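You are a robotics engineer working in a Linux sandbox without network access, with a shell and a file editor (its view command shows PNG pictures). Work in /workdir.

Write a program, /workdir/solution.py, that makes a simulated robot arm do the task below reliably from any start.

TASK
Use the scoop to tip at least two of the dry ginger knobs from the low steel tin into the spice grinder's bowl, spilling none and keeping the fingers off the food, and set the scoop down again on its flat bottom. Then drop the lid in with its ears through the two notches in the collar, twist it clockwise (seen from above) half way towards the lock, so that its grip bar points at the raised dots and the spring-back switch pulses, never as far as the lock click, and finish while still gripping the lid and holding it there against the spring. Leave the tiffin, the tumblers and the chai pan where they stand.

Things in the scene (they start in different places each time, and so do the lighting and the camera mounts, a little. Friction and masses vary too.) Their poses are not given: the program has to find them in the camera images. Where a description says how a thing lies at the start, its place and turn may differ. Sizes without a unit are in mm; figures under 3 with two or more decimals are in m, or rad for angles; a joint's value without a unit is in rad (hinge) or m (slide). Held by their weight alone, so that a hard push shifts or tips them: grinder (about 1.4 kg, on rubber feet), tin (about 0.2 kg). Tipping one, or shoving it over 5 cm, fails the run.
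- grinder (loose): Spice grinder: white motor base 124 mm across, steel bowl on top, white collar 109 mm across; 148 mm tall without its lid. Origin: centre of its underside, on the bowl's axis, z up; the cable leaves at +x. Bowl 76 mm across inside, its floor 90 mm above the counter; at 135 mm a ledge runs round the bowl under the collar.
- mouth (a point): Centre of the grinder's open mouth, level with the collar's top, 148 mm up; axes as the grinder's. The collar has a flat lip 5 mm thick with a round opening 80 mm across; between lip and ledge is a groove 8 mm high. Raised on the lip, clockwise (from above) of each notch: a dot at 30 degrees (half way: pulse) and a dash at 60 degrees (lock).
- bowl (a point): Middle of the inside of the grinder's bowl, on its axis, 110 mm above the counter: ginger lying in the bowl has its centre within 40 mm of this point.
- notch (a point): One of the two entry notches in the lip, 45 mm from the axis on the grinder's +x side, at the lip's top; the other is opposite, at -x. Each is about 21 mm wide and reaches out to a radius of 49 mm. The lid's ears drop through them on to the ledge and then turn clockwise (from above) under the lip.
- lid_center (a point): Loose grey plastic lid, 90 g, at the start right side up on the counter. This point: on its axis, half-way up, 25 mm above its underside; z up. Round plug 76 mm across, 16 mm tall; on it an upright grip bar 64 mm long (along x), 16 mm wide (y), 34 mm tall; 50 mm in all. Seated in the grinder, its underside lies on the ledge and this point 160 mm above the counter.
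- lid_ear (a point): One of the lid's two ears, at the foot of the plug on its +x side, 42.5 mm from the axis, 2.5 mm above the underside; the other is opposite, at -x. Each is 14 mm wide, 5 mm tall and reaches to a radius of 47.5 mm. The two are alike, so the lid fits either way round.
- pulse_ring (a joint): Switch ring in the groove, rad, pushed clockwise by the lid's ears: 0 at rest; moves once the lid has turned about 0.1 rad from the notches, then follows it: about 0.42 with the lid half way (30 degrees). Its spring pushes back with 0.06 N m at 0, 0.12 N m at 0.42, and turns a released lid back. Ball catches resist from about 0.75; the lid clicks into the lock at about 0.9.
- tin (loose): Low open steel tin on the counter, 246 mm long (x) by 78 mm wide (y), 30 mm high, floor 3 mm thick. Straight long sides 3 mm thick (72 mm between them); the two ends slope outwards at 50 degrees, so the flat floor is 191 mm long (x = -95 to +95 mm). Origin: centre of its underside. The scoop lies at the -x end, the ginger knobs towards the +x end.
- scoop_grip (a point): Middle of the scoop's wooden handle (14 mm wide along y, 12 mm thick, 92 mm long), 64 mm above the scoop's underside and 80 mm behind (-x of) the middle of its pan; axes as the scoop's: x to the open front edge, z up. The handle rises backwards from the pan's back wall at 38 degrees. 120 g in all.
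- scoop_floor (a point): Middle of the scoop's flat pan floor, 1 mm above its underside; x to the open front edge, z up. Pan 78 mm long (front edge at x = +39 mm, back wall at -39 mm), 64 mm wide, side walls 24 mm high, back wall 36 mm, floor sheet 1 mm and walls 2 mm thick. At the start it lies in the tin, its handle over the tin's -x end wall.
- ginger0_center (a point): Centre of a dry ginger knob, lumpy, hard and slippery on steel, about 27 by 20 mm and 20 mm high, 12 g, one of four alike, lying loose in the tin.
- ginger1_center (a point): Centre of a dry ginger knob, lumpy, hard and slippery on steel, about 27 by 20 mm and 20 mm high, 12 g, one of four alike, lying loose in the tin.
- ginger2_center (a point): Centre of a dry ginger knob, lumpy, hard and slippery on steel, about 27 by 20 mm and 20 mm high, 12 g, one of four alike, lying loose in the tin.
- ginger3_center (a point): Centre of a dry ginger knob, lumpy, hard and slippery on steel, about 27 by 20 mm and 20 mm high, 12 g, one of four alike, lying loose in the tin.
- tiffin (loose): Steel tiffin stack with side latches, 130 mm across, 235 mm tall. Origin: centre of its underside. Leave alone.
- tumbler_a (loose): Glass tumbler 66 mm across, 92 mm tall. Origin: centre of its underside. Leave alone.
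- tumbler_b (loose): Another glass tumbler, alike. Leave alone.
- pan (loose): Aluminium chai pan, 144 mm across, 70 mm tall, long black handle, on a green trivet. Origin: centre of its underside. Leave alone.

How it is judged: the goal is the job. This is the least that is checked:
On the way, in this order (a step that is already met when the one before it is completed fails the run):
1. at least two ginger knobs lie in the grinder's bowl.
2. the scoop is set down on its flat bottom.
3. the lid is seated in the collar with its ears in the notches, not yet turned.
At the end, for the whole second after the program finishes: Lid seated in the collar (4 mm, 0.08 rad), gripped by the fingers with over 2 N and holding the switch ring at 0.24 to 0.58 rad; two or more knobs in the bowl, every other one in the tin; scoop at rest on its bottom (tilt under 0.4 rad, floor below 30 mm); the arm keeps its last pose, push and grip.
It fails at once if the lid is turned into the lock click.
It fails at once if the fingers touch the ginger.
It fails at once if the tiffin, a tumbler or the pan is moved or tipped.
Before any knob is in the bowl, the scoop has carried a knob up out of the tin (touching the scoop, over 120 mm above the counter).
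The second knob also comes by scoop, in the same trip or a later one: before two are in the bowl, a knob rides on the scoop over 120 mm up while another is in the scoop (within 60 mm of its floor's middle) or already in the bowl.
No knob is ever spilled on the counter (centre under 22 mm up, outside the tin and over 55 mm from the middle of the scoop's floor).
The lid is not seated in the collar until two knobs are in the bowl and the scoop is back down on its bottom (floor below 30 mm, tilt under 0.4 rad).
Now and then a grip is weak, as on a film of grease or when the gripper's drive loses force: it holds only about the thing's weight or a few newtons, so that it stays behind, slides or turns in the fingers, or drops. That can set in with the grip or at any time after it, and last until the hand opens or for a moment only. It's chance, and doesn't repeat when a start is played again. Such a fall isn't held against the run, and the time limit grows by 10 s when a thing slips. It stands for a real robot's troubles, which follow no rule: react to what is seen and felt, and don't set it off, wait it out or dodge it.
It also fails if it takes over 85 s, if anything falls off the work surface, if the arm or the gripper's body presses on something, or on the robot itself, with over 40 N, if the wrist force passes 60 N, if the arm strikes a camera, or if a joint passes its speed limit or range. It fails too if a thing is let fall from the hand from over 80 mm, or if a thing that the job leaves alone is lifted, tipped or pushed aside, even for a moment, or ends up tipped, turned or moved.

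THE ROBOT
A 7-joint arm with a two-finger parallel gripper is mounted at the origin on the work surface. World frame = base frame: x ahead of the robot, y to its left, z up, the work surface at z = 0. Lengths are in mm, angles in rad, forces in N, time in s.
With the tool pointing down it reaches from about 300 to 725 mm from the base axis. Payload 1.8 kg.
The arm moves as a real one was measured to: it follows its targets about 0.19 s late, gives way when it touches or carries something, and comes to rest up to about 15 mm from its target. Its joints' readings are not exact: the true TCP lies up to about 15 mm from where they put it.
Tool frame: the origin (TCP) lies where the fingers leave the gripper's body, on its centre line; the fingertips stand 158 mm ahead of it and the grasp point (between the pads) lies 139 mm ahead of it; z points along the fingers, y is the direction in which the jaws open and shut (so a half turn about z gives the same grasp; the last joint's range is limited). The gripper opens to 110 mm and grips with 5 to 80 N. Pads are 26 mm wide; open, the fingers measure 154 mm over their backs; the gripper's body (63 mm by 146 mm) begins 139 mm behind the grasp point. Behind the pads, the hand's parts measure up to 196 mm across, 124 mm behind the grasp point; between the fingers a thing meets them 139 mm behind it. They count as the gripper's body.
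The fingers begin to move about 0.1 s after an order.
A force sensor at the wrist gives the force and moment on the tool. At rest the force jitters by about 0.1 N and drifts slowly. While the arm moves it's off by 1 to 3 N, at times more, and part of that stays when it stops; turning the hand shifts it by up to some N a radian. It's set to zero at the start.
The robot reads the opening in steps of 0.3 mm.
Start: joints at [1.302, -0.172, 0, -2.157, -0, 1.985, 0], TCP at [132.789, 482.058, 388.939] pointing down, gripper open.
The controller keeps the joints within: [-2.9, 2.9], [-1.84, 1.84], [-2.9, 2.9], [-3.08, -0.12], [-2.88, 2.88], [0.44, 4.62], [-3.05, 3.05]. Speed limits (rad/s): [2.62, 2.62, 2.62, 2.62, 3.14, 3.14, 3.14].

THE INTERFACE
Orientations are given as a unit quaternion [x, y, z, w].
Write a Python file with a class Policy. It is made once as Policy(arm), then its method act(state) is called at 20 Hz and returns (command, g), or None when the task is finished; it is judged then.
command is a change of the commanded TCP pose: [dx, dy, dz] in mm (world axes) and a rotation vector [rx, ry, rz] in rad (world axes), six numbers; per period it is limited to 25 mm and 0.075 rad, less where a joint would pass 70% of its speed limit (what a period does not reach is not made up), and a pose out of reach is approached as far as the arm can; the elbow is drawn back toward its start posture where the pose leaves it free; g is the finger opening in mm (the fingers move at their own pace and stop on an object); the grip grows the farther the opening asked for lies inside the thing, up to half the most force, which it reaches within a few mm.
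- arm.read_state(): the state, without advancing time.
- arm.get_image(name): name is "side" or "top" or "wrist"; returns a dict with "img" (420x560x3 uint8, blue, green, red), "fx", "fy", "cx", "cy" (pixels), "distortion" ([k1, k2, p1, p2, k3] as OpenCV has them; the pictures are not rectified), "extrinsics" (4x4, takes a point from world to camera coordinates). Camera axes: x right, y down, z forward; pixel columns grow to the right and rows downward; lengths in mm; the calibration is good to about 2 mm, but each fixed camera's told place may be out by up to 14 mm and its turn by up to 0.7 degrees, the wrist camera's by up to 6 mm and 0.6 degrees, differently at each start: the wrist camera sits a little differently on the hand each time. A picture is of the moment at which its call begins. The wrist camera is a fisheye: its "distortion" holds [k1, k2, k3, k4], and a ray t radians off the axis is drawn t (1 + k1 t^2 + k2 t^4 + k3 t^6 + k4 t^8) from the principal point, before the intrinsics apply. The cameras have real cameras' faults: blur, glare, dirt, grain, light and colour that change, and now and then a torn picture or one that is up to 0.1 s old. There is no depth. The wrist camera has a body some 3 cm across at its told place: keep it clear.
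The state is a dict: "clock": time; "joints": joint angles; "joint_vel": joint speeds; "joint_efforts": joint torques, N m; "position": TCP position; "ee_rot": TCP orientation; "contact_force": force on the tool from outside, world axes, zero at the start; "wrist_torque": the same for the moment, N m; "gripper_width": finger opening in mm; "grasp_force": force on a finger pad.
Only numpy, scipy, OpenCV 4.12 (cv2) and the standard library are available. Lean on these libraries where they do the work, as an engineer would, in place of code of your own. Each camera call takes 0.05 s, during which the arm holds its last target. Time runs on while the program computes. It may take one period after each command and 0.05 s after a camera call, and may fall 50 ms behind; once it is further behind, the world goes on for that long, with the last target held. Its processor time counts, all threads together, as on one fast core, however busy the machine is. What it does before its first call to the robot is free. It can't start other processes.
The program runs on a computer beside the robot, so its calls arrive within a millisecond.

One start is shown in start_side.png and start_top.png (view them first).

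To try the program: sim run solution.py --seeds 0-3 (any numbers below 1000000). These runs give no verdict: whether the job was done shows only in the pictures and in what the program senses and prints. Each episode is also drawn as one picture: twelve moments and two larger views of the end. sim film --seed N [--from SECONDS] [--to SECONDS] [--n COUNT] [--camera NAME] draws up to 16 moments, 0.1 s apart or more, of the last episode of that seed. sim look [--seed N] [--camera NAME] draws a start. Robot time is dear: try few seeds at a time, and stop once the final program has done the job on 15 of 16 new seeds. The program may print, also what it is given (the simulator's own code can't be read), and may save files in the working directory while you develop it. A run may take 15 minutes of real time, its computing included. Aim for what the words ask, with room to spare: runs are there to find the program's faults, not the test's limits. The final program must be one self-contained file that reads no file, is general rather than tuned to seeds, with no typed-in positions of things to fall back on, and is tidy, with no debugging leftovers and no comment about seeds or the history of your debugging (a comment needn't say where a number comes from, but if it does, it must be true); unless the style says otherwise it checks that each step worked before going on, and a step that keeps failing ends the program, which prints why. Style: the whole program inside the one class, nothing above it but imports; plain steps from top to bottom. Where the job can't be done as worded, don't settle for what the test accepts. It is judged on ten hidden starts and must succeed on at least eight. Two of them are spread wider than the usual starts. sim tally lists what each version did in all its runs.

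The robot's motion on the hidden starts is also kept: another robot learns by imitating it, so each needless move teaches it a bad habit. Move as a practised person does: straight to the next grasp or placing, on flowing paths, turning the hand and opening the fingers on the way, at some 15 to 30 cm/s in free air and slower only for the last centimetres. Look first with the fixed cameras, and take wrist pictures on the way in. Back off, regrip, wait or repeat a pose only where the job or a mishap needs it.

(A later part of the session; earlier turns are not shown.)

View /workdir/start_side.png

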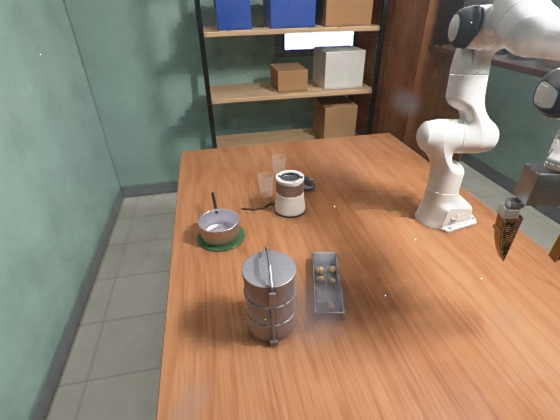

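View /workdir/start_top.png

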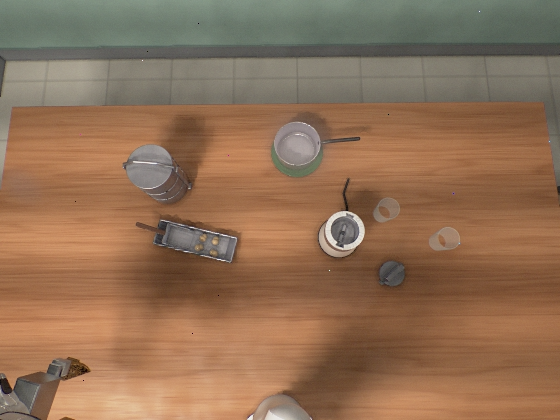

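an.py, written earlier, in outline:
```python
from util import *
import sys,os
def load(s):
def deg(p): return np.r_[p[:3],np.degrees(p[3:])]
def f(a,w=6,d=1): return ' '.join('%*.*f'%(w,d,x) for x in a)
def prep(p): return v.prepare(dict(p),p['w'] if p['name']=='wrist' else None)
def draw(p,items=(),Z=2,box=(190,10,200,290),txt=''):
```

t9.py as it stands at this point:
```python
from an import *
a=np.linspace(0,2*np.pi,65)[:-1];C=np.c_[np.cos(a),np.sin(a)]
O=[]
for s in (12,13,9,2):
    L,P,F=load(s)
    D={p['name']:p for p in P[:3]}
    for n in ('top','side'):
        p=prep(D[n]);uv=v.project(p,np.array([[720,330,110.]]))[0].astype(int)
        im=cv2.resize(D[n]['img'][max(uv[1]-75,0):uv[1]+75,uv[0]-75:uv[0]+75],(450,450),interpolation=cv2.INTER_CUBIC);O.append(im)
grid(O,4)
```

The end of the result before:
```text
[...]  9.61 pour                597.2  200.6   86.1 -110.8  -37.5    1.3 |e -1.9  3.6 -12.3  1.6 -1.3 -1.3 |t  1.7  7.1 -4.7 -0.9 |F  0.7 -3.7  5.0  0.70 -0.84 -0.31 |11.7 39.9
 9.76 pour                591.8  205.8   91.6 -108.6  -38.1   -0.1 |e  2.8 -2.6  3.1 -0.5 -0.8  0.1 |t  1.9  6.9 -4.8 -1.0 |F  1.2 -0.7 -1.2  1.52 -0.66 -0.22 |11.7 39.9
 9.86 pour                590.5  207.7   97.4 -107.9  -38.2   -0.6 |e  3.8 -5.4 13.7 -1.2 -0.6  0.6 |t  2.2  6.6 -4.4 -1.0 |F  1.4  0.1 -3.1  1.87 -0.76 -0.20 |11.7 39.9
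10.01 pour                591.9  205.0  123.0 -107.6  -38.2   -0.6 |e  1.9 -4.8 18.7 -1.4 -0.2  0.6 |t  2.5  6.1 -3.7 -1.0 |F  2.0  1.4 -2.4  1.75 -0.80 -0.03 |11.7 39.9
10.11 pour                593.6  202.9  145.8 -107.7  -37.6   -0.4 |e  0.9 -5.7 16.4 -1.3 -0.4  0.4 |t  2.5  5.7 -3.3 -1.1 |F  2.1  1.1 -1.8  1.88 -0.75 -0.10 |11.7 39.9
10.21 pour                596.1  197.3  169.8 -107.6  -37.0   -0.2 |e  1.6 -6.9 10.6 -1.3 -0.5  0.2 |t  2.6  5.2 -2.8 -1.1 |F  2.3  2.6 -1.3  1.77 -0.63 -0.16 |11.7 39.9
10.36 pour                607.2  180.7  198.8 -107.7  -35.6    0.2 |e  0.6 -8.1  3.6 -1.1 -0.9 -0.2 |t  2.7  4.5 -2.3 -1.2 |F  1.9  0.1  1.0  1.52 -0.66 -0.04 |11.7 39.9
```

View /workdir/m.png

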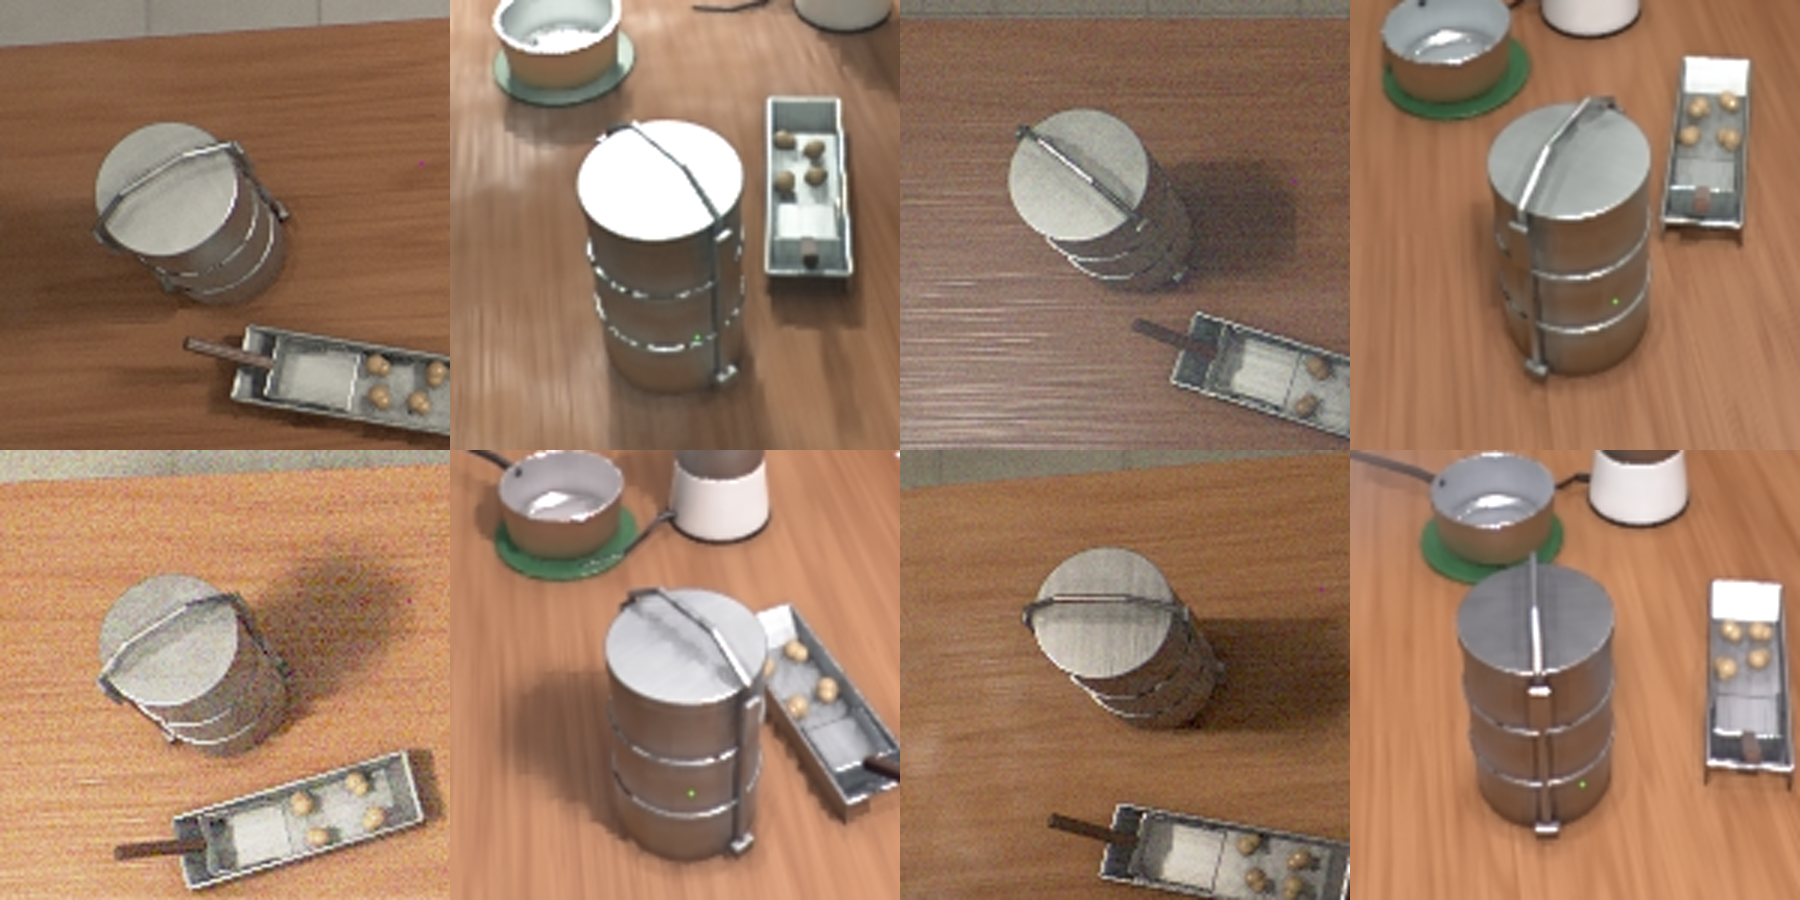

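```bash
cd /workdir && cat > t9.py <<'E'
from an import *
a=np.linspace(0,2*np.pi,81)[:-1];C=np.c_[np.cos(a),np.sin(a)]
O=[]
for s in range(15):
    L,P,F=load(s)
    D={p['name']:p for p in P[:3]};v.poses={}
    class A:
        def get_image(s,n): return dict(D[n])
    v.arm=A(); v.survey();T=v.poses['tin']
    r=[]
    for H in (190,200,210):
      v.shapes['tiffin']=[v.prism(C*65,None,H,(1,0,0.3,0.4),5)]
      for n in ('top','side'):
        p=prep(D[n]);b=(0,0)
        for c in ((700,300),(700,360),(760,300),(760,360)):
            b=max(b,v.search(p,'tiffin',np.r_[c,0,0,0,0.],40),key=lambda x:x[0])
        q=v.fit(p,'tiffin',b[1],(5,5,0,0,0,0))
        r.append('%s %.2f'%(f(q[0][:2],4,0),b[0]))
        if H==200 and n=='top': rel=v.relative(T,q[0])[:2]
    print(s,' | '.join(r),' rel',f(rel,5,0))
E
python3 t9.py
```

```text
0  687  374 0.73 |  670  372 0.82 |  684  371 0.73 |  672  382 0.82 |  681  367 0.73 |  672  392 0.80  rel  -149   204
1  735  393 0.74 |  742  369 0.81 |  731  389 0.73 |  743  378 0.81 |  726  386 0.73 |  744  387 0.79  rel   -69   211
2  758  329 0.78 |  753  331 0.74 |  754  326 0.78 |  754  341 0.74 |  749  323 0.78 |  752  350 0.72  rel  -128   186
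3  722  376 0.63 |  717  375 0.77 |  719  373 0.62 |  718  385 0.78 |  715  369 0.62 |  720  395 0.78  rel  -175   169
4  725  327 0.78 |  732  326 0.81 |  721  324 0.77 |  734  335 0.81 |  717  322 0.76 |  736  344 0.79  rel  -147   221
5  743  299 0.72 |  740  293 0.73 |  739  296 0.72 |  741  304 0.73 |  734  294 0.70 |  743  315 0.72  rel  -147   205
6  699  345 0.76 |  700  346 0.79 |  696  342 0.76 |  701  355 0.80 |  692  338 0.75 |  702  365 0.81  rel  -114   179
7  691  372 0.79 |  694  368 0.77 |  688  368 0.79 |  695  377 0.77 |  684  365 0.78 |  698  386 0.76  rel   -46   208
8  758  365 0.76 |  744  347 0.76 |  754  361 0.76 |  745  355 0.78 |  750  358 0.76 |  745  364 0.78  rel  -265   214
9  732  363 0.74 |  716  371 0.70 |  728  359 0.74 |  716  381 0.68 |  724  356 0.74 |  717  392 0.65  rel   -47   152
10  693  318 0.77 |  688  326 0.77 |  689  315 0.77 |  689  336 0.77 |  686  312 0.76 |  690  345 0.75  rel  -117   236
11  671  374 0.58 |  695  356 0.72 |  668  370 0.58 |  696  364 0.74 |  665  366 0.57 |  698  373 0.74  rel  -239   181
12  735  363 0.77 |  734  351 0.76 |  732  360 0.77 |  734  359 0.78 |  728  356 0.77 |  734  368 0.79  rel  -171   121
13  747  354 0.71 |  725  327 0.78 |  743  351 0.71 |  725  337 0.79 |  740  348 0.71 |  725  347 0.79  rel  -225    98
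14  701  334 0.76 |  711  311 0.75 |  698  331 0.76 |  712  321 0.76 |  695  328 0.75 |  714  331 0.75  rel   -54   254
```

```bash
cd /workdir && sim film --seed 13 --from 9.0 --to 9.6 --n 4 --camera side; python3 an.py pics 13 8.3 10 10; python3 an.py fits 13 8.3 10; python3 -c "
from an import *
load(13);print(np.round(np.linalg.inv(v.mount),2))"
```

```text
picture: /workdir/pics/part_2_13.png
25  8.46 scoop_up               handle     582.4   175.3    70.2  -110.1    -9.3    -0.5  0.59  |  -0.1  -0.0  -0.0  -0.0  -0.0
25  8.46 scoop_up               tin        573.5   148.2    10.2   250.7    -0.8     0.2  1.00  |   0.4   1.0   0.2  -0.0   0.0
27  8.71 scoop_up               handle     585.9   185.8    70.2  -109.7    -9.5    -0.2  0.59  |  -0.1   0.1  -0.0  -0.0   0.0
27  8.71 scoop_up               tin        573.6   148.6    10.4   250.7    -0.8     0.2  0.98  |   0.1   0.4   0.3   0.0   0.0
28  8.91 scoop_up               handle     587.7   191.0    70.8  -109.4    -9.6    -0.0  0.62  |  -0.1   0.1  -0.0  -0.0   0.0
28  8.91 scoop_up               tin        574.0   148.4    11.0   250.5    -0.8     0.2  0.97  |   0.4  -0.1   0.6  -0.1  -0.0
29  9.11 scoop_up               handle     594.8   200.1    68.4  -109.2   -13.1     0.0  0.65  |   0.0   0.4  -0.0  -0.0   0.0
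29  9.11 scoop_up               tin        573.5   148.6    10.4   251.0    -0.7     0.3  1.00  |  -0.5   0.1  -0.6   0.4   0.1
30  9.31 pour                   scoop      596.4   197.7    73.9  -111.0   -17.1     0.6  0.76  |  -0.3  -0.5  -0.8  -0.2   1.8
31  9.66 pour                   scoop      593.3   203.7    88.1  -110.1   -21.8     1.0  0.64  |   0.0  -0.3  -0.2  -0.2   1.5
32  9.91 pour                   scoop      588.6   208.2   103.2  -108.2   -22.5    -0.4  0.72  |   0.2  -0.7  -0.8  -0.4   1.4
[[ -0.    -0.97  -0.23  76.65]
 [ -1.     0.     0.    14.24]
 [ -0.     0.23  -0.97 201.29]
 [  0.     0.     0.     1.  ]]
```

View /workdir/pics/part_2_13.png

View /workdir/m.png

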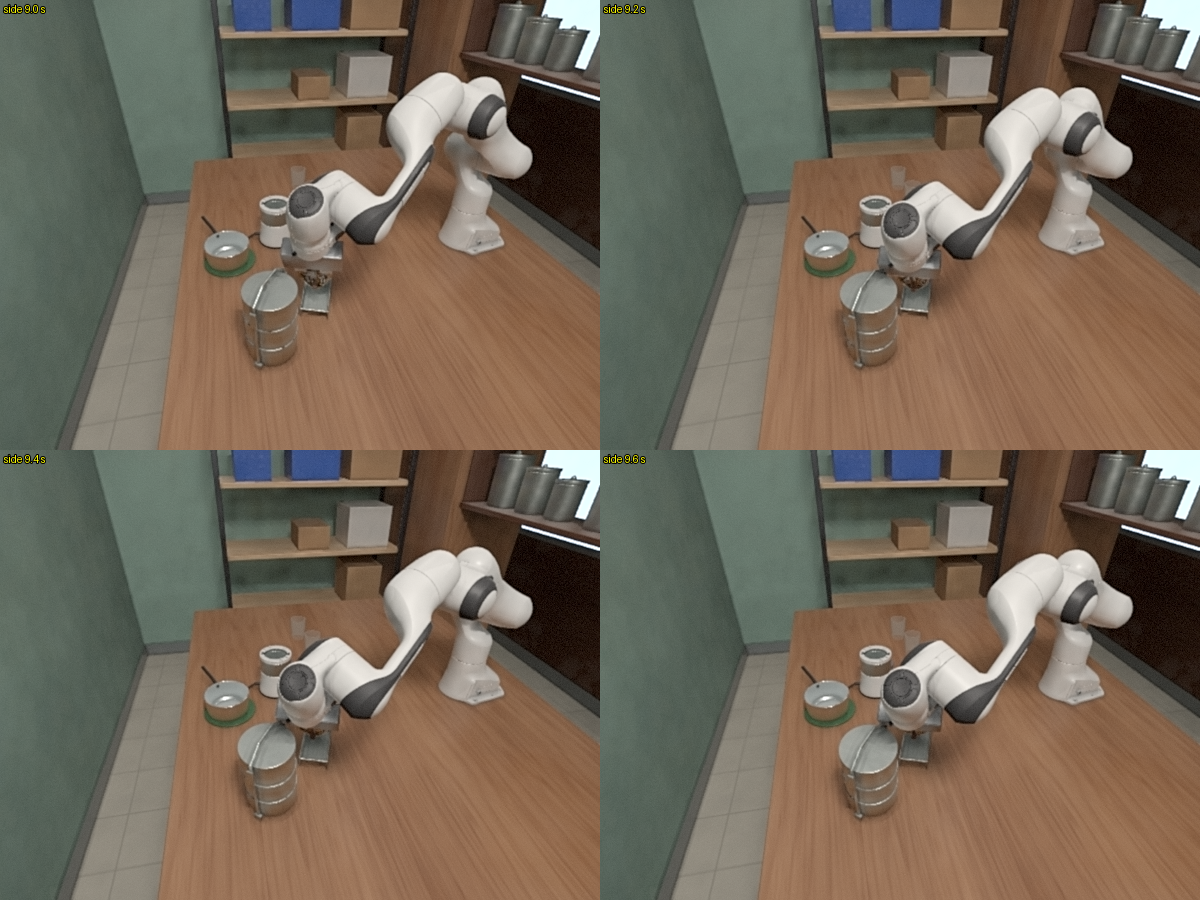

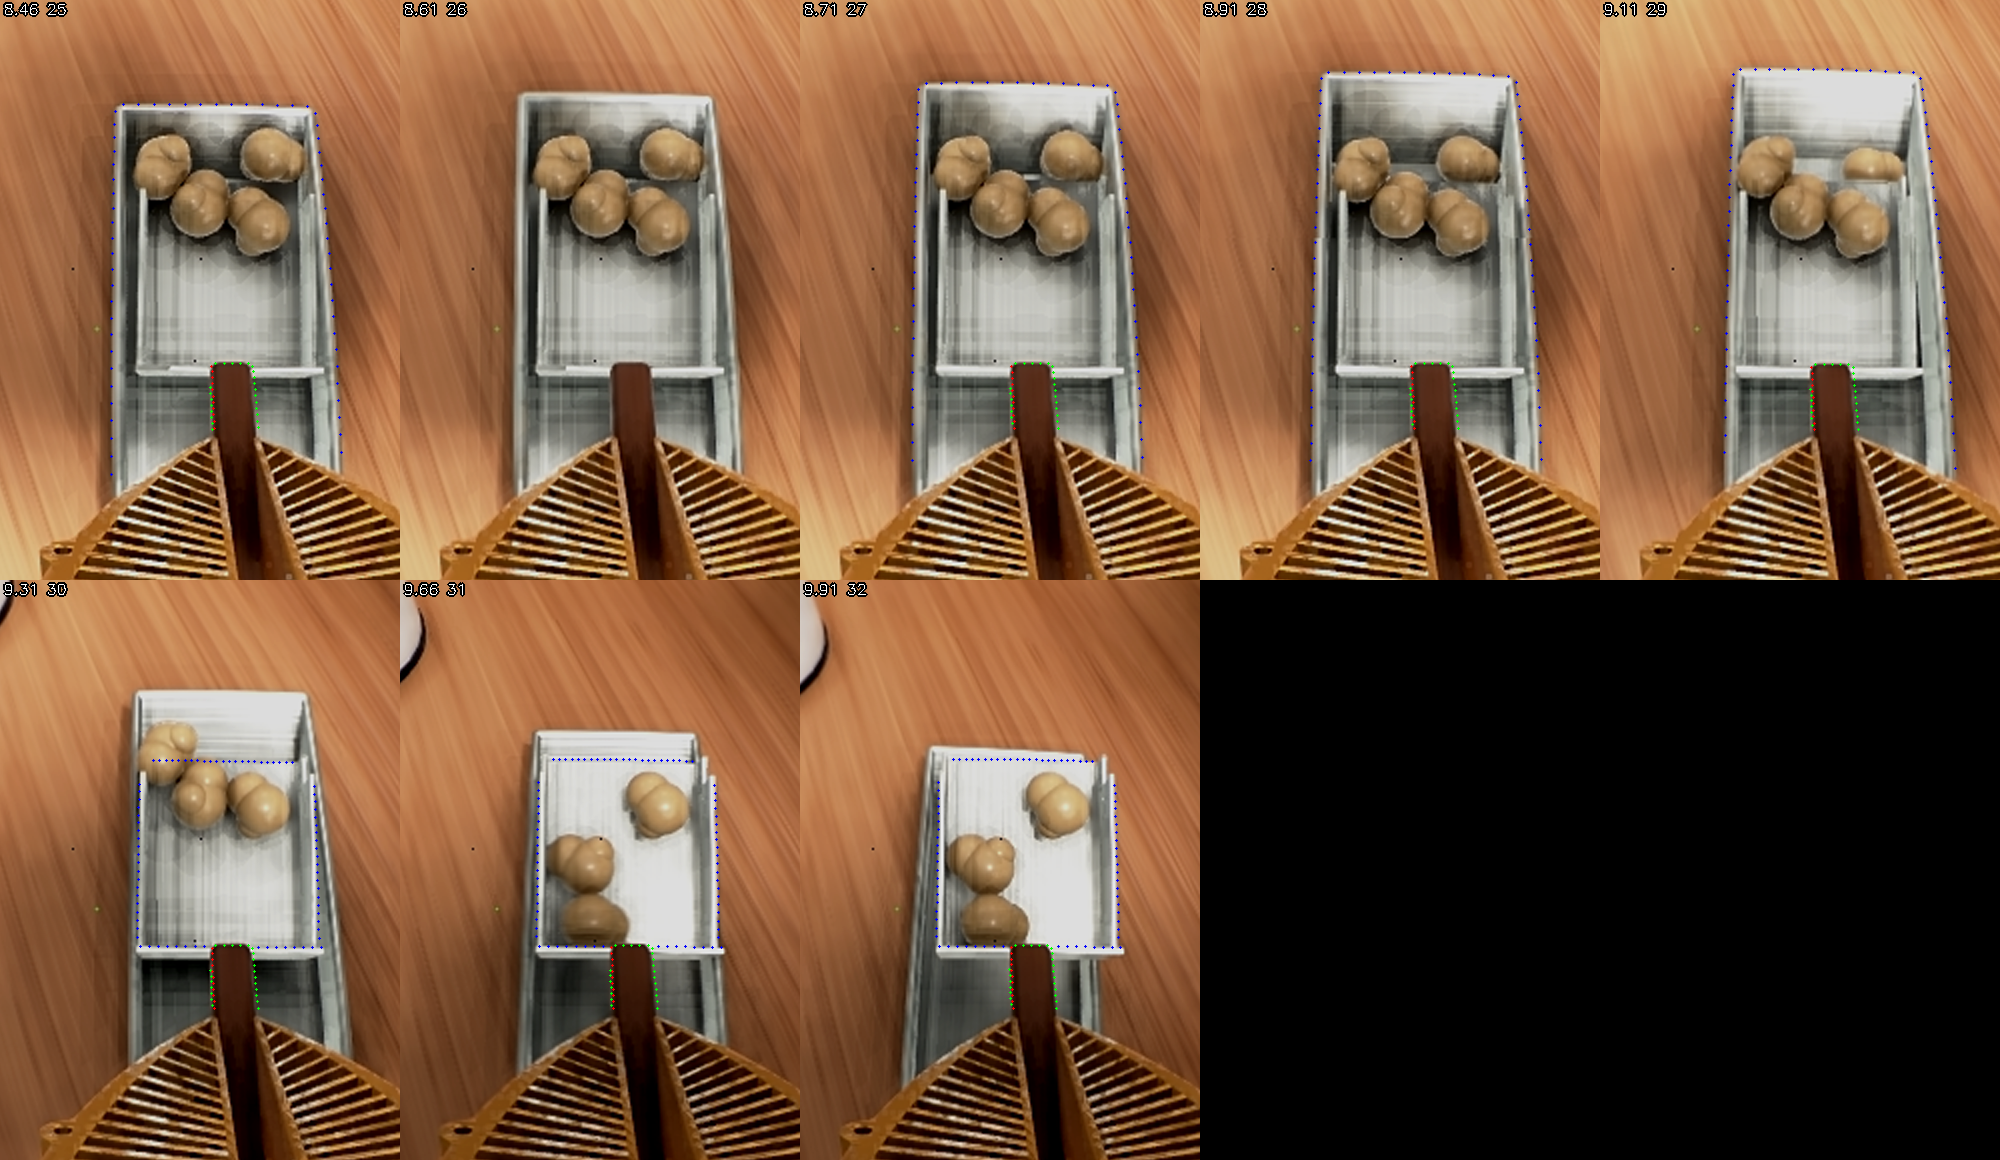

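```bash
cd /workdir && cat > t10.py <<'E'
from an import *
for s in sys.argv[1:]:
    L,P,F=load(s)
    print('seed',s)
    for i,p in enumerate(P[:-1]):
        if p['held']=='lid' and ('seat' in p['phase'] or 'twist' in p['phase']):
            q=P[i+1];h=prep(p)['hand'];lid=v.pose_of(h@q['grip']);g=q['poses']['grinder'].copy();g[3]=lid[3]
            r=v.relative(g,lid)
            if r[2]<165:
                l=min(L,key=lambda l:abs(l['clock']-p['clock']))
                print('  %.2f'%p['clock'],p['phase'][:10].ljust(10),f(deg(r)[[0,1,2,4,5]]),'grip',f(deg(v.pose_of(q['grip']))),'g',f(g[:3]),'F',f(v.frame(lid)[:3,:3].T@l['contact_force']),[round(x[4],2) for x in F if x[0]==i])
E
python3 t10.py 8 9 10 11 12 13 14 0; python3 -c "
from an import *
L,P,F=load(13);p=P[0];print({k:p[k] for k in ('fx','fy','cx','cy','distortion')})"
```

```text
seed 8
  26.73 seat_lid    160.3  -82.7   -1.3   -0.0    0.0 grip   -1.4    2.0  -42.8   -0.4    0.1   -0.7 g  457.2 -123.1    3.0 F   -2.6    2.3    1.8 [np.float64(0.73)]
  27.08 seat_lid    157.9  -88.7   15.7    0.3   -1.1 grip   -1.2    2.4  -42.7   -0.5    0.0   -0.7 g  457.2 -123.1    3.0 F   -1.0    1.4   -2.5 [np.float64(0.77)]
  27.43 seat_lid    160.4  -84.5   93.7    0.0   -0.8 grip   -1.5    2.0  -43.4   -0.5    0.1   -0.8 g  457.2 -123.1    3.0 F   -2.4    3.4   -1.3 [np.float64(0.74)]
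  27.78 seat_lid    142.4  -88.5  160.5   -0.3   -0.3 grip   -1.6    1.9  -43.4   -0.4    0.1   -0.7 g  457.2 -123.1    3.0 F   -0.2    2.3   -0.7 [np.float64(0.72)]
  28.93 seat_lid     -1.2    0.4  159.2    0.0   -0.1 grip   -1.0    2.1  -42.6   -0.4    0.0   -0.8 g  454.8 -121.3    4.5 F    0.2    1.4   -0.8 [np.float64(0.78), np.float64(0.88)]
  30.53 seat_lid/p    1.4   -1.3  143.1    0.2   -0.0 grip   -1.4    2.7  -43.2   -0.7    0.1   -0.7 g  454.7 -121.1    4.7 F   -3.1    4.2    7.8 [np.float64(0.66), np.float64(0.85)]
  30.63 seat_lid      1.6   -1.5  143.4    0.2   -0.1 grip   -1.4    2.5  -43.2   -0.7    0.1   -0.7 g  454.7 -121.0    4.6 F   -2.9    3.6    7.1 [np.float64(0.7), np.float64(0.82)]
  30.83 seat_lid      1.7   -1.6  143.8    0.2   -0.1 grip   -1.3    2.4  -43.1   -0.6    0.1   -0.7 g  454.7 -121.0    4.4 F   -2.4    3.7    5.8 [np.float64(0.69), np.float64(0.86)]
  31.03 seat_lid      2.0   -2.0  144.5    0.1   -0.1 grip   -1.1    2.3  -42.9   -0.5    0.1   -0.8 g  454.7 -121.0    4.5 F   -1.0    2.9    1.2 [np.float64(0.74), np.float64(0.86)]
  31.23 seat_lid      1.6   -2.6  145.8    0.1   -0.2 grip   -1.1    2.1  -42.9   -0.3    0.1   -0.8 g  454.9 -121.0    4.3 F   -0.2    1.8   -1.3 [np.float64(0.78), np.float64(0.83)]
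  32.73 seat_lid/p   -0.2   -0.4  130.6    0.2    0.0 grip   -1.0    2.3  -43.4   -0.4    0.0   -0.8 g  454.5 -120.9    4.9 F   -2.5    2.8    3.8 [np.float64(0.67), np.float64(0.86)]
seed 9
  21.42 seat_lid   -235.6  -41.3   -0.8   -0.1   -0.0 grip   -1.3   -1.5  -42.6   -0.1    0.7   -0.0 g  609.5  -81.5    2.7 F   -1.1    0.5    0.8 [np.float64(0.74)]
  21.77 seat_lid   -239.5  -40.0   18.1    1.3    0.3 grip   -1.4   -1.5  -42.7   -0.1    0.7   -0.0 g  609.5  -81.5    2.7 F   -0.7    0.4   -2.9 [np.float64(0.66)]
  22.12 seat_lid   -235.5  -43.7   96.5    0.4   -0.1 grip   -1.9   -1.3  -43.3   -0.4    0.6   -0.0 g  609.5  -81.5    2.7 F   -0.8   -0.4   -0.7 [np.float64(0.7)]
  22.47 seat_lid   -222.6  -51.2  163.5   -0.0   -0.2 grip   -1.9   -1.4  -42.5   -0.4    0.6   -0.0 g  609.5  -81.5    2.7 F   -2.0   -0.6    0.1 [np.float64(0.72)]
  23.82 seat_lid      0.7    0.5  161.1    0.2    0.0 grip   -1.1   -1.9  -42.7    0.2    0.6    0.0 g  614.7  -78.7    5.3 F   -1.2   -0.2   -1.2 [np.float64(0.7), np.float64(0.87)]
  24.02 seat_lid      0.4   -1.1  155.7    0.2   -0.0 grip   -0.9   -1.7  -42.3    0.2    0.6    0.0 g  614.6  -78.5    5.3 F   -0.9   -0.6   -1.3 [np.float64(0.63), np.float64(0.9)]
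  25.07 seat_lid/p   -0.3   -0.3  131.7    0.0   -0.1 grip    0.5   -1.2  -43.2   -0.4    0.6   -0.0 g  614.5  -78.0    4.9 F   -3.4    0.8    4.7 [np.float64(0.77), np.float64(0.76)]
seed 10
  20.18 seat_lid     62.2 -199.5   -1.9    0.0    0.0 grip   -2.5    4.9  -42.3    0.4   -0.1    0.0 g  608.5 -103.2   -0.8 F   -0.3   -0.1    1.9 [np.float64(0.82)]
  20.53 seat_lid     59.0 -199.0   15.1    0.2   -0.2 grip   -2.5    5.2  -42.4    0.1   -0.1    0.0 g  608.5 -103.2   -0.8 F    0.7    1.2   -2.8 [np.float64(0.77)]
  20.88 seat_lid     59.6 -195.6   93.4    0.2    0.4 grip   -2.9    5.3  -42.9    0.3   -0.0    0.0 g  608.5 -103.2   -0.8 F    1.0    0.6   -1.7 [np.float64(0.75)]
  21.23 seat_lid     45.2 -190.0  161.2    0.1    0.4 grip   -3.2    5.2  -43.3    0.4    0.0    0.0 g  608.5 -103.2   -0.8 F    0.3   -0.5   -0.2 [np.float64(0.77)]
  22.53 seat_lid      2.0    3.3  157.0    0.2    0.3 grip   -1.4    5.1  -42.1    0.2   -0.0    0.0 g  604.3 -100.0    0.8 F    0.9    0.7   -1.4 [np.float64(0.79), np.float64(0.89)]
  24.48 seat_lid/p    0.2   -0.1  131.7   -0.0    0.1 grip    0.3    5.4  -43.3    0.4    0.0    0.0 g  604.1  -99.6    0.6 F   -1.6    0.4    4.8 [np.float64(0.79), np.float64(0.95)]
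seed 11
  22.75 seat_lid     77.6 -259.7    0.6    0.1   -0.1 grip   -2.1   -1.4  -41.1   -0.3    0.5   -0.6 g  424.1 -189.0    0.7 F   -0.8    0.4   -0.6 [np.float64(0.84)]
  23.10 seat_lid     76.6 -260.7   20.6    1.1   -1.2 grip   -2.3   -1.2  -41.5   -0.4    0.4   -0.7 g  424.1 -189.0    0.7 F   -1.0    0.4   -2.4 [np.float64(0.85)]
  23.45 seat_lid     79.1 -259.1   99.1    0.3   -0.6 grip   -3.1   -1.5  -41.6   -0.4    0.5   -0.6 g  424.1 -189.0    0.7 F   -0.7    1.4   -0.4 [np.float64(0.69)]
  23.80 seat_lid     76.1 -248.3  163.8   -0.1   -0.3 grip   -3.1   -1.6  -41.7   -0.4    0.5   -0.6 g  424.1 -189.0    0.7 F   -1.6   -0.4    0.1 [np.float64(0.68)]
  25.35 seat_lid     -2.5   -2.1  154.3    0.2   -0.3 grip   -2.2   -1.4  -41.6   -0.2    0.4   -0.7 g  422.0 -193.3    1.3 F   -1.4   -0.6   -0.7 [np.float64(0.7), np.float64(0.9)]
  27.25 seat_lid/p    0.3    0.2  132.4    0.2    0.1 grip   -1.7   -1.3  -41.4   -0.5    0.5   -0.7 g  421.6 -192.9    2.0 F   -2.6    0.5    3.3 [np.float64(0.78), np.float64(0.9)]
seed 12
  24.73 seat_lid    181.1    3.3    1.3    0.0    0.1 grip   -1.1    1.3  -42.8    0.4   -0.2   -0.6 g  446.3 -122.5    4.4 F   -0.5    0.1    2.4 [np.float64(0.73)]
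  25.08 seat_lid    180.9   -1.2   17.7    0.0   -0.8 grip   -1.1    1.5  -42.6    0.3   -0.2   -0.6 g  446.3 -122.5    4.4 F   -0.7   -0.3   -2.6 [np.float64(0.74)]
  25.43 seat_lid    182.1    2.7   95.8   -0.3   -0.6 grip   -1.2    1.3  -43.0    0.3   -0.2   -0.6 g  446.3 -122.5    4.4 F    0.2   -0.4   -1.0 [np.float64(0.71)]
  25.78 seat_lid    168.3   -5.1  161.5   -0.5   -0.1 grip   -1.5    1.0  -43.5    0.5   -0.2   -0.6 g  446.3 -122.5    4.4 F    0.7    0.7   -0.7 [np.float64(0.74)]
  26.93 seat_lid     -3.1   -5.6  155.5    0.1   -0.2 grip   -1.1    1.7  -43.0    0.2   -0.2   -0.5 g  448.9 -117.0    7.6 F   -0.1    0.2   -0.7 [np.float64(0.8), np.float64(0.83)]
  28.93 seat_lid/p   -0.5   -0.9  132.5   -0.1   -0.1 grip   -1.1    1.7  -42.9    0.3   -0.2   -0.5 g  448.7 -116.4    7.6 F   -1.3    0.2    3.0 [np.float64(0.82), np.float64(0.86)]
seed 13
  21.86 seat_lid     84.5 -126.2    0.1   -0.1    0.1 grip   -1.4   -2.9  -43.5   -0.1   -0.3   -0.6 g  653.6 -137.5    4.7 F   -0.3    1.0    2.3 [np.float64(0.74)]
  22.21 seat_lid     84.5 -126.8   15.8   -0.0   -0.5 grip   -1.7   -2.5  -43.6   -0.2   -0.3   -0.6 g  653.6 -137.5    4.7 F    1.4    2.4   -2.7 [np.float64(0.76)]
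  22.56 seat_lid     86.9 -125.8   94.1   -0.3   -0.8 grip   -1.7   -2.7  -43.6   -0.3   -0.3   -0.6 g  653.6 -137.5    4.7 F   -0.2    2.2   -0.8 [np.float64(0.67)]
  22.91 seat_lid     70.2 -120.0  161.7   -0.2   -0.3 grip   -1.8   -2.5  -43.5   -0.3   -0.2   -0.6 g  653.6 -137.5    4.7 F    2.1    0.2   -0.4 [np.float64(0.64)]
  23.91 seat_lid     -5.5    6.3  156.7    0.1   -0.1 grip   -0.6   -2.7  -43.5   -0.0   -0.3   -0.6 g  659.5 -138.1    6.9 F    0.2    1.0   -1.2 [np.float64(0.64), np.float64(0.93)]
  24.11 seat_lid     -3.6   -0.0  150.3    0.2   -0.1 grip   -0.9   -2.7  -43.3   -0.0   -0.3   -0.6 g  659.1 -139.2    6.8 F    1.1    0.7   -1.6 [np.float64(0.73), np.float64(0.99)]
  25.96 seat_lid/p    0.1   -1.5  134.0    0.4   -0.2 grip   -1.4   -2.9  -43.0   -0.1   -0.3   -0.6 g  659.2 -137.6    6.5 F   -1.2    2.2    3.9 [np.float64(0.77), np.float64(0.84)]
seed 14
  21.40 seat_lid    183.6   10.5    0.0    0.1    0.0 grip    0.4   -0.2  -41.5    0.1   -0.6   -0.3 g  572.8  -85.5    4.5 F   -0.1   -0.7    1.2 [np.float64(0.85)]
  21.75 seat_lid    186.4    7.9   17.2   -0.8   -0.7 grip    0.4   -0.2  -41.6   -0.0   -0.6   -0.3 g  572.8  -85.5    4.5 F   -1.8    0.5   -2.1 [np.float64(0.82)]
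  22.10 seat_lid    183.9   11.8   95.5   -0.6   -0.3 grip    0.0   -0.1  -42.1    0.2   -0.5   -0.3 g  572.8  -85.5    4.5 F    0.3    0.7   -1.1 [np.float64(0.88)]
  22.45 seat_lid    180.3    3.0  161.7   -0.3    0.0 grip   -0.1   -0.1  -42.4   -0.0   -0.5   -0.3 g  572.8  -85.5    4.5 F    0.0   -0.5   -0.6 [np.float64(0.85)]
  24.80 seat_lid     -1.5    1.8  158.1    0.1    0.1 grip    0.7    0.0  -41.6   -0.1   -0.6   -0.3 g  573.2  -85.6    5.8 F   -0.0    0.5   -0.8 [np.float64(0.75), np.float64(0.91)]
  26.30 seat_lid/p    0.0   -0.4  134.0    0.0    0.0 grip    0.3   -0.0  -41.5    0.0   -0.6   -0.3 g  573.1  -85.3    5.4 F   -2.1    1.1    3.4 [np.float64(0.9), np.float64(0.85)]
seed 0
  21.38 seat_lid     14.7 -136.0   -2.9   -0.0    0.2 grip   -1.5   -0.5  -42.4    0.1   -0.1   -0.5 g  579.2 -160.0    6.7 F    2.6   -2.6    2.1 [np.float64(0.78)]
  21.73 seat_lid     12.0 -138.7   14.4    0.2   -0.9 grip   -1.4   -0.2  -42.9    0.1   -0.0   -0.5 g  579.2 -160.0    6.7 F    2.9   -1.8   -1.6 [np.float64(0.71)]
  22.07 seat_lid     14.1 -135.5   92.7   -0.1   -0.4 grip   -1.7   -0.6  -43.1    0.2    0.0   -0.5 g  579.2 -160.0    6.7 F    3.7   -2.3   -0.1 [np.float64(0.64)]
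  22.43 seat_lid     11.1 -123.4  161.5   -0.1   -0.0 grip   -2.2   -0.6  -42.7   -0.0    0.0   -0.5 g  579.2 -160.0    6.7 F    3.0   -2.8    0.1 [np.float64(0.66), np.float64(0.36), np.float64(0.35)]
  23.18 seat_lid      4.4    0.6  159.2  -11.8   -0.1 grip    6.0   -0.1  -50.4   -0.1  -12.0   -0.5 g  578.2 -159.3    5.8 F    1.2   -0.8   -1.5 [np.float64(0.57)]
  23.18 seat_lid      4.9    1.8  157.0  -11.8   -0.1 grip    5.8   -1.2  -50.2   -0.1  -12.0   -0.5 g  578.2 -159.3    5.8 F    1.2   -0.8   -1.5 [np.float64(0.52)]
  25.93 seat_lid      1.2   -0.1  142.3   -0.1   -0.1 grip    1.0   -0.2  -45.9    0.7   -0.1   -0.2 g  578.2 -159.3    5.8 F    2.7   -2.0   -0.0 [np.float64(0.84)]
  26.07 seat_lid      1.3   -0.3  141.4   -0.1   -0.1 grip    1.0   -0.1  -45.9    0.7   -0.1   -0.2 g  578.2 -159.1    6.7 F    2.8   -1.9   -0.3 [np.float64(0.83), np.float64(0.76)]
  26.23 seat_lid      1.5   -0.4  145.6    0.0   -0.1 grip    1.3   -0.0  -45.7    0.7   -0.2   -0.2 g  578.3 -159.1    7.1 F    2.4   -2.3   -1.2 [np.float64(0.7), np.float64(0.75)]
  26.43 seat_lid      3.1    0.1  163.2   -0.1   -0.1 grip    1.4    0.4  -45.5    0.5   -0.1   -0.2 g  578.5 -159.1    7.1 F    3.7   -2.3   -0.5 [np.float64(0.58), np.float64(0.76)]
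  26.82 seat_lid     -2.5   -0.8  161.7    0.1   -0.2 grip    1.1    1.0  -45.6    0.2   -0.2   -0.2 g  578.2 -159.1    6.9 F    2.0   -2.7   -0.9 [np.float64(0.58), np.float64(0.84)]
  28.52 seat_lid/p    1.9   -0.8  141.0    0.1   -0.1 grip    0.5    0.1  -45.8    0.4   -0.1   -0.2 g  578.3 -158.8    6.9 F    0.7   -3.3    6.2 [np.float64(0.66), np.float64(0.78)]
  28.62 seat_lid      1.8   -1.0  140.9    0.1   -0.1 grip    0.4    0.0  -46.0    0.4   -0.1   -0.2 g  578.2 -158.9    6.7 F    0.1   -2.1    7.4 [np.float64(0.65), np.float64(0.75)]
  28.82 seat_lid      1.8   -1.0  141.1    0.1   -0.1 grip    0.4   -0.0  -45.9    0.4   -0.1   -0.1 g  578.2 -158.9    6.7 F    0.5   -2.5    6.4 [np.float64(0.67), np.float64(0.75)]
  29.02 seat_lid      2.0   -1.2  141.3    0.0   -0.1 grip    0.5    0.0  -46.0    0.3   -0.1   -0.2 g  578.3 -158.8    6.9 F    2.0   -2.4    1.7 [np.float64(0.63), np.float64(0.75)]
  29.23 seat_lid      2.2   -0.6  142.6   -0.1   -0.1 grip    0.7    0.0  -45.9    0.7   -0.1   -0.1 g  578.3 -158.9    7.0 F    3.0   -2.6   -1.3 [np.float64(0.68), np.float64(0.77)]
  30.52 seat_lid/p    0.8   -0.1  140.5   -0.1    0.0 grip    2.3   -0.4  -46.1    0.8   -0.2   -0.1 g  578.3 -158.8    6.9 F    1.2   -2.5    6.0 [np.float64(0.61), np.float64(0.76)]
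{'fx': 366.8875, 'fy': 366.625, 'cx': 279.5, 'cy': 209.5, 'distortion': array([-0.012,  0.   ,  0.   ,  0.   ])}
```

```bash
cd /workdir && cat > t11.py <<'E'
from an import *
for s in sys.argv[1:]:
    L,P,F=load(s)
    I=[i for i,l in enumerate(L) if 'twist' in l['phase']]
    if not I: continue
    I=list(range(I[0]-24,I[-1]+1))[::3]
    print(s,'yaw',f([np.degrees(L[I[0]]['hand'][3]-L[i]['hand'][3]) for i in I],5,0))
    print(s,'tz ',f([L[i]['wrist_torque'][2] for i in I],5,2))
    print(s,'fz ',f([L[i]['contact_force'][2] for i in I],5,1))
E
python3 t11.py 8 9 10 11 12 13 14 0
```

```text
8 yaw     0    -0    -0    -0    -0    -0    -0     0     0     0     3     9    16    23    28    30    30
8 tz  -0.03 -0.03 -0.02 -0.02 -0.02 -0.03 -0.02 -0.02 -0.01  0.05  0.14  0.28  0.29  0.27  0.24  0.27  0.28
8 fz   -1.2  -0.7  -1.3  -1.4  -1.0  -0.6  -1.1  -1.9   3.8   4.8   6.3   6.0   5.5   4.8   4.4   4.0   4.4
9 yaw     0     1     1     1     1     1     1     1     1     1     4     9    16    23    27    29    30
9 tz   0.02  0.03  0.02  0.02  0.02  0.02  0.02  0.02  0.08  0.09  0.10  0.20  0.22  0.25  0.26  0.27  0.27
9 fz   -1.5  -1.9  -1.2  -0.7  -1.1  -1.4  -0.9  -1.4   4.7   3.6   3.9   3.0   2.7   2.7   3.0   2.7   3.0
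10 yaw     0     0     0     0     0     0     0    -0    -0    -0     2     8    15    21    26    28    29
10 tz   0.00  0.00  0.01  0.01  0.00  0.00 -0.00  0.00 -0.02  0.01  0.09  0.15  0.14  0.15  0.15  0.15  0.16
10 fz   -1.0  -1.2  -1.2  -1.0  -1.1  -0.9  -1.1  -0.6   4.8   4.4   2.8   2.6   1.1   0.7   1.5   1.1   1.2
11 yaw     0    -0    -0    -0    -0    -0    -0    -0    -0    -0     3     8    15    22    27    29    30
11 tz   0.01  0.01 -0.00  0.00  0.00  0.01  0.01  0.01 -0.01  0.05  0.17  0.31  0.29  0.28  0.26  0.26  0.27
11 fz   -0.3  -0.5  -0.5  -0.4  -0.0  -0.0  -0.6  -0.7   3.3   4.7   5.2   6.4   6.5   5.7   5.5   5.6   5.8
12 yaw     0    -0    -0    -0    -0    -0    -0     0     0     0     4    10    17    23    28    30    31
12 tz   0.02  0.02  0.01  0.02  0.01  0.01  0.01  0.01  0.02  0.10  0.13  0.25  0.30  0.32  0.26  0.25  0.27
12 fz   -0.9  -1.0  -1.1  -0.7  -0.4  -0.6  -1.2  -0.5   3.0   3.8   4.0   5.1   5.0   4.4   4.7   4.3   4.5
13 yaw     0     0     0     0     0     0     0     0     0     1     4    10    16    23    28    30    30
13 tz  -0.03 -0.03 -0.03 -0.03 -0.04 -0.03 -0.04 -0.03 -0.07 -0.02  0.11  0.25  0.29  0.38  0.31  0.31  0.31
13 fz   -0.9  -1.0  -1.0  -0.6  -0.8  -0.5  -0.1   0.6   3.9   1.1   5.1   5.5   4.9   5.6   5.4   5.3   5.2
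14 yaw     0    -0    -0    -0    -0    -0    -0    -0    -0    -0     3     8    15    22    27    29    30
14 tz  -0.00 -0.00 -0.00 -0.00  0.00  0.00 -0.00 -0.00 -0.03  0.04  0.12  0.24  0.23  0.32  0.31  0.34  0.35
14 fz   -0.9  -1.0  -0.9  -1.0  -0.7  -0.3  -1.1  -0.9   3.4   5.6   4.2   4.4   5.2   6.5   6.6   6.1   6.6
0 yaw     0    -0     0     1     1     1     1     1     1     1     4     9    16    23    28    30    30
0 tz  -0.03 -0.03 -0.03 -0.03 -0.03 -0.03 -0.03 -0.03 -0.03  0.06  0.11  0.21  0.24  0.26  0.26  0.27  0.27
0 fz   -0.4  -0.9  -1.2  -0.7  -0.9  -0.3  -0.3  -1.1   6.0   8.2   7.5   7.3   8.0   8.4   8.7   8.6   8.5
```

```bash
cd /workdir && cat > t12.py <<'E'
from an import *
O=[]
for s in sys.argv[1:]:
    L,P,F=load(s)
    I=[i for i,p in enumerate(P) if p['held']=='lid' and p['phase'].startswith('seat_lid/p')]
    for i in (I[0] if I else -2,-1):
        O.append(draw(P[i],Z=2.2,box=(200,90,200,200),txt=s))
grid(O,4)
E
python3 t12.py 0 8 9 10 11 13
```

View /workdir/m.png

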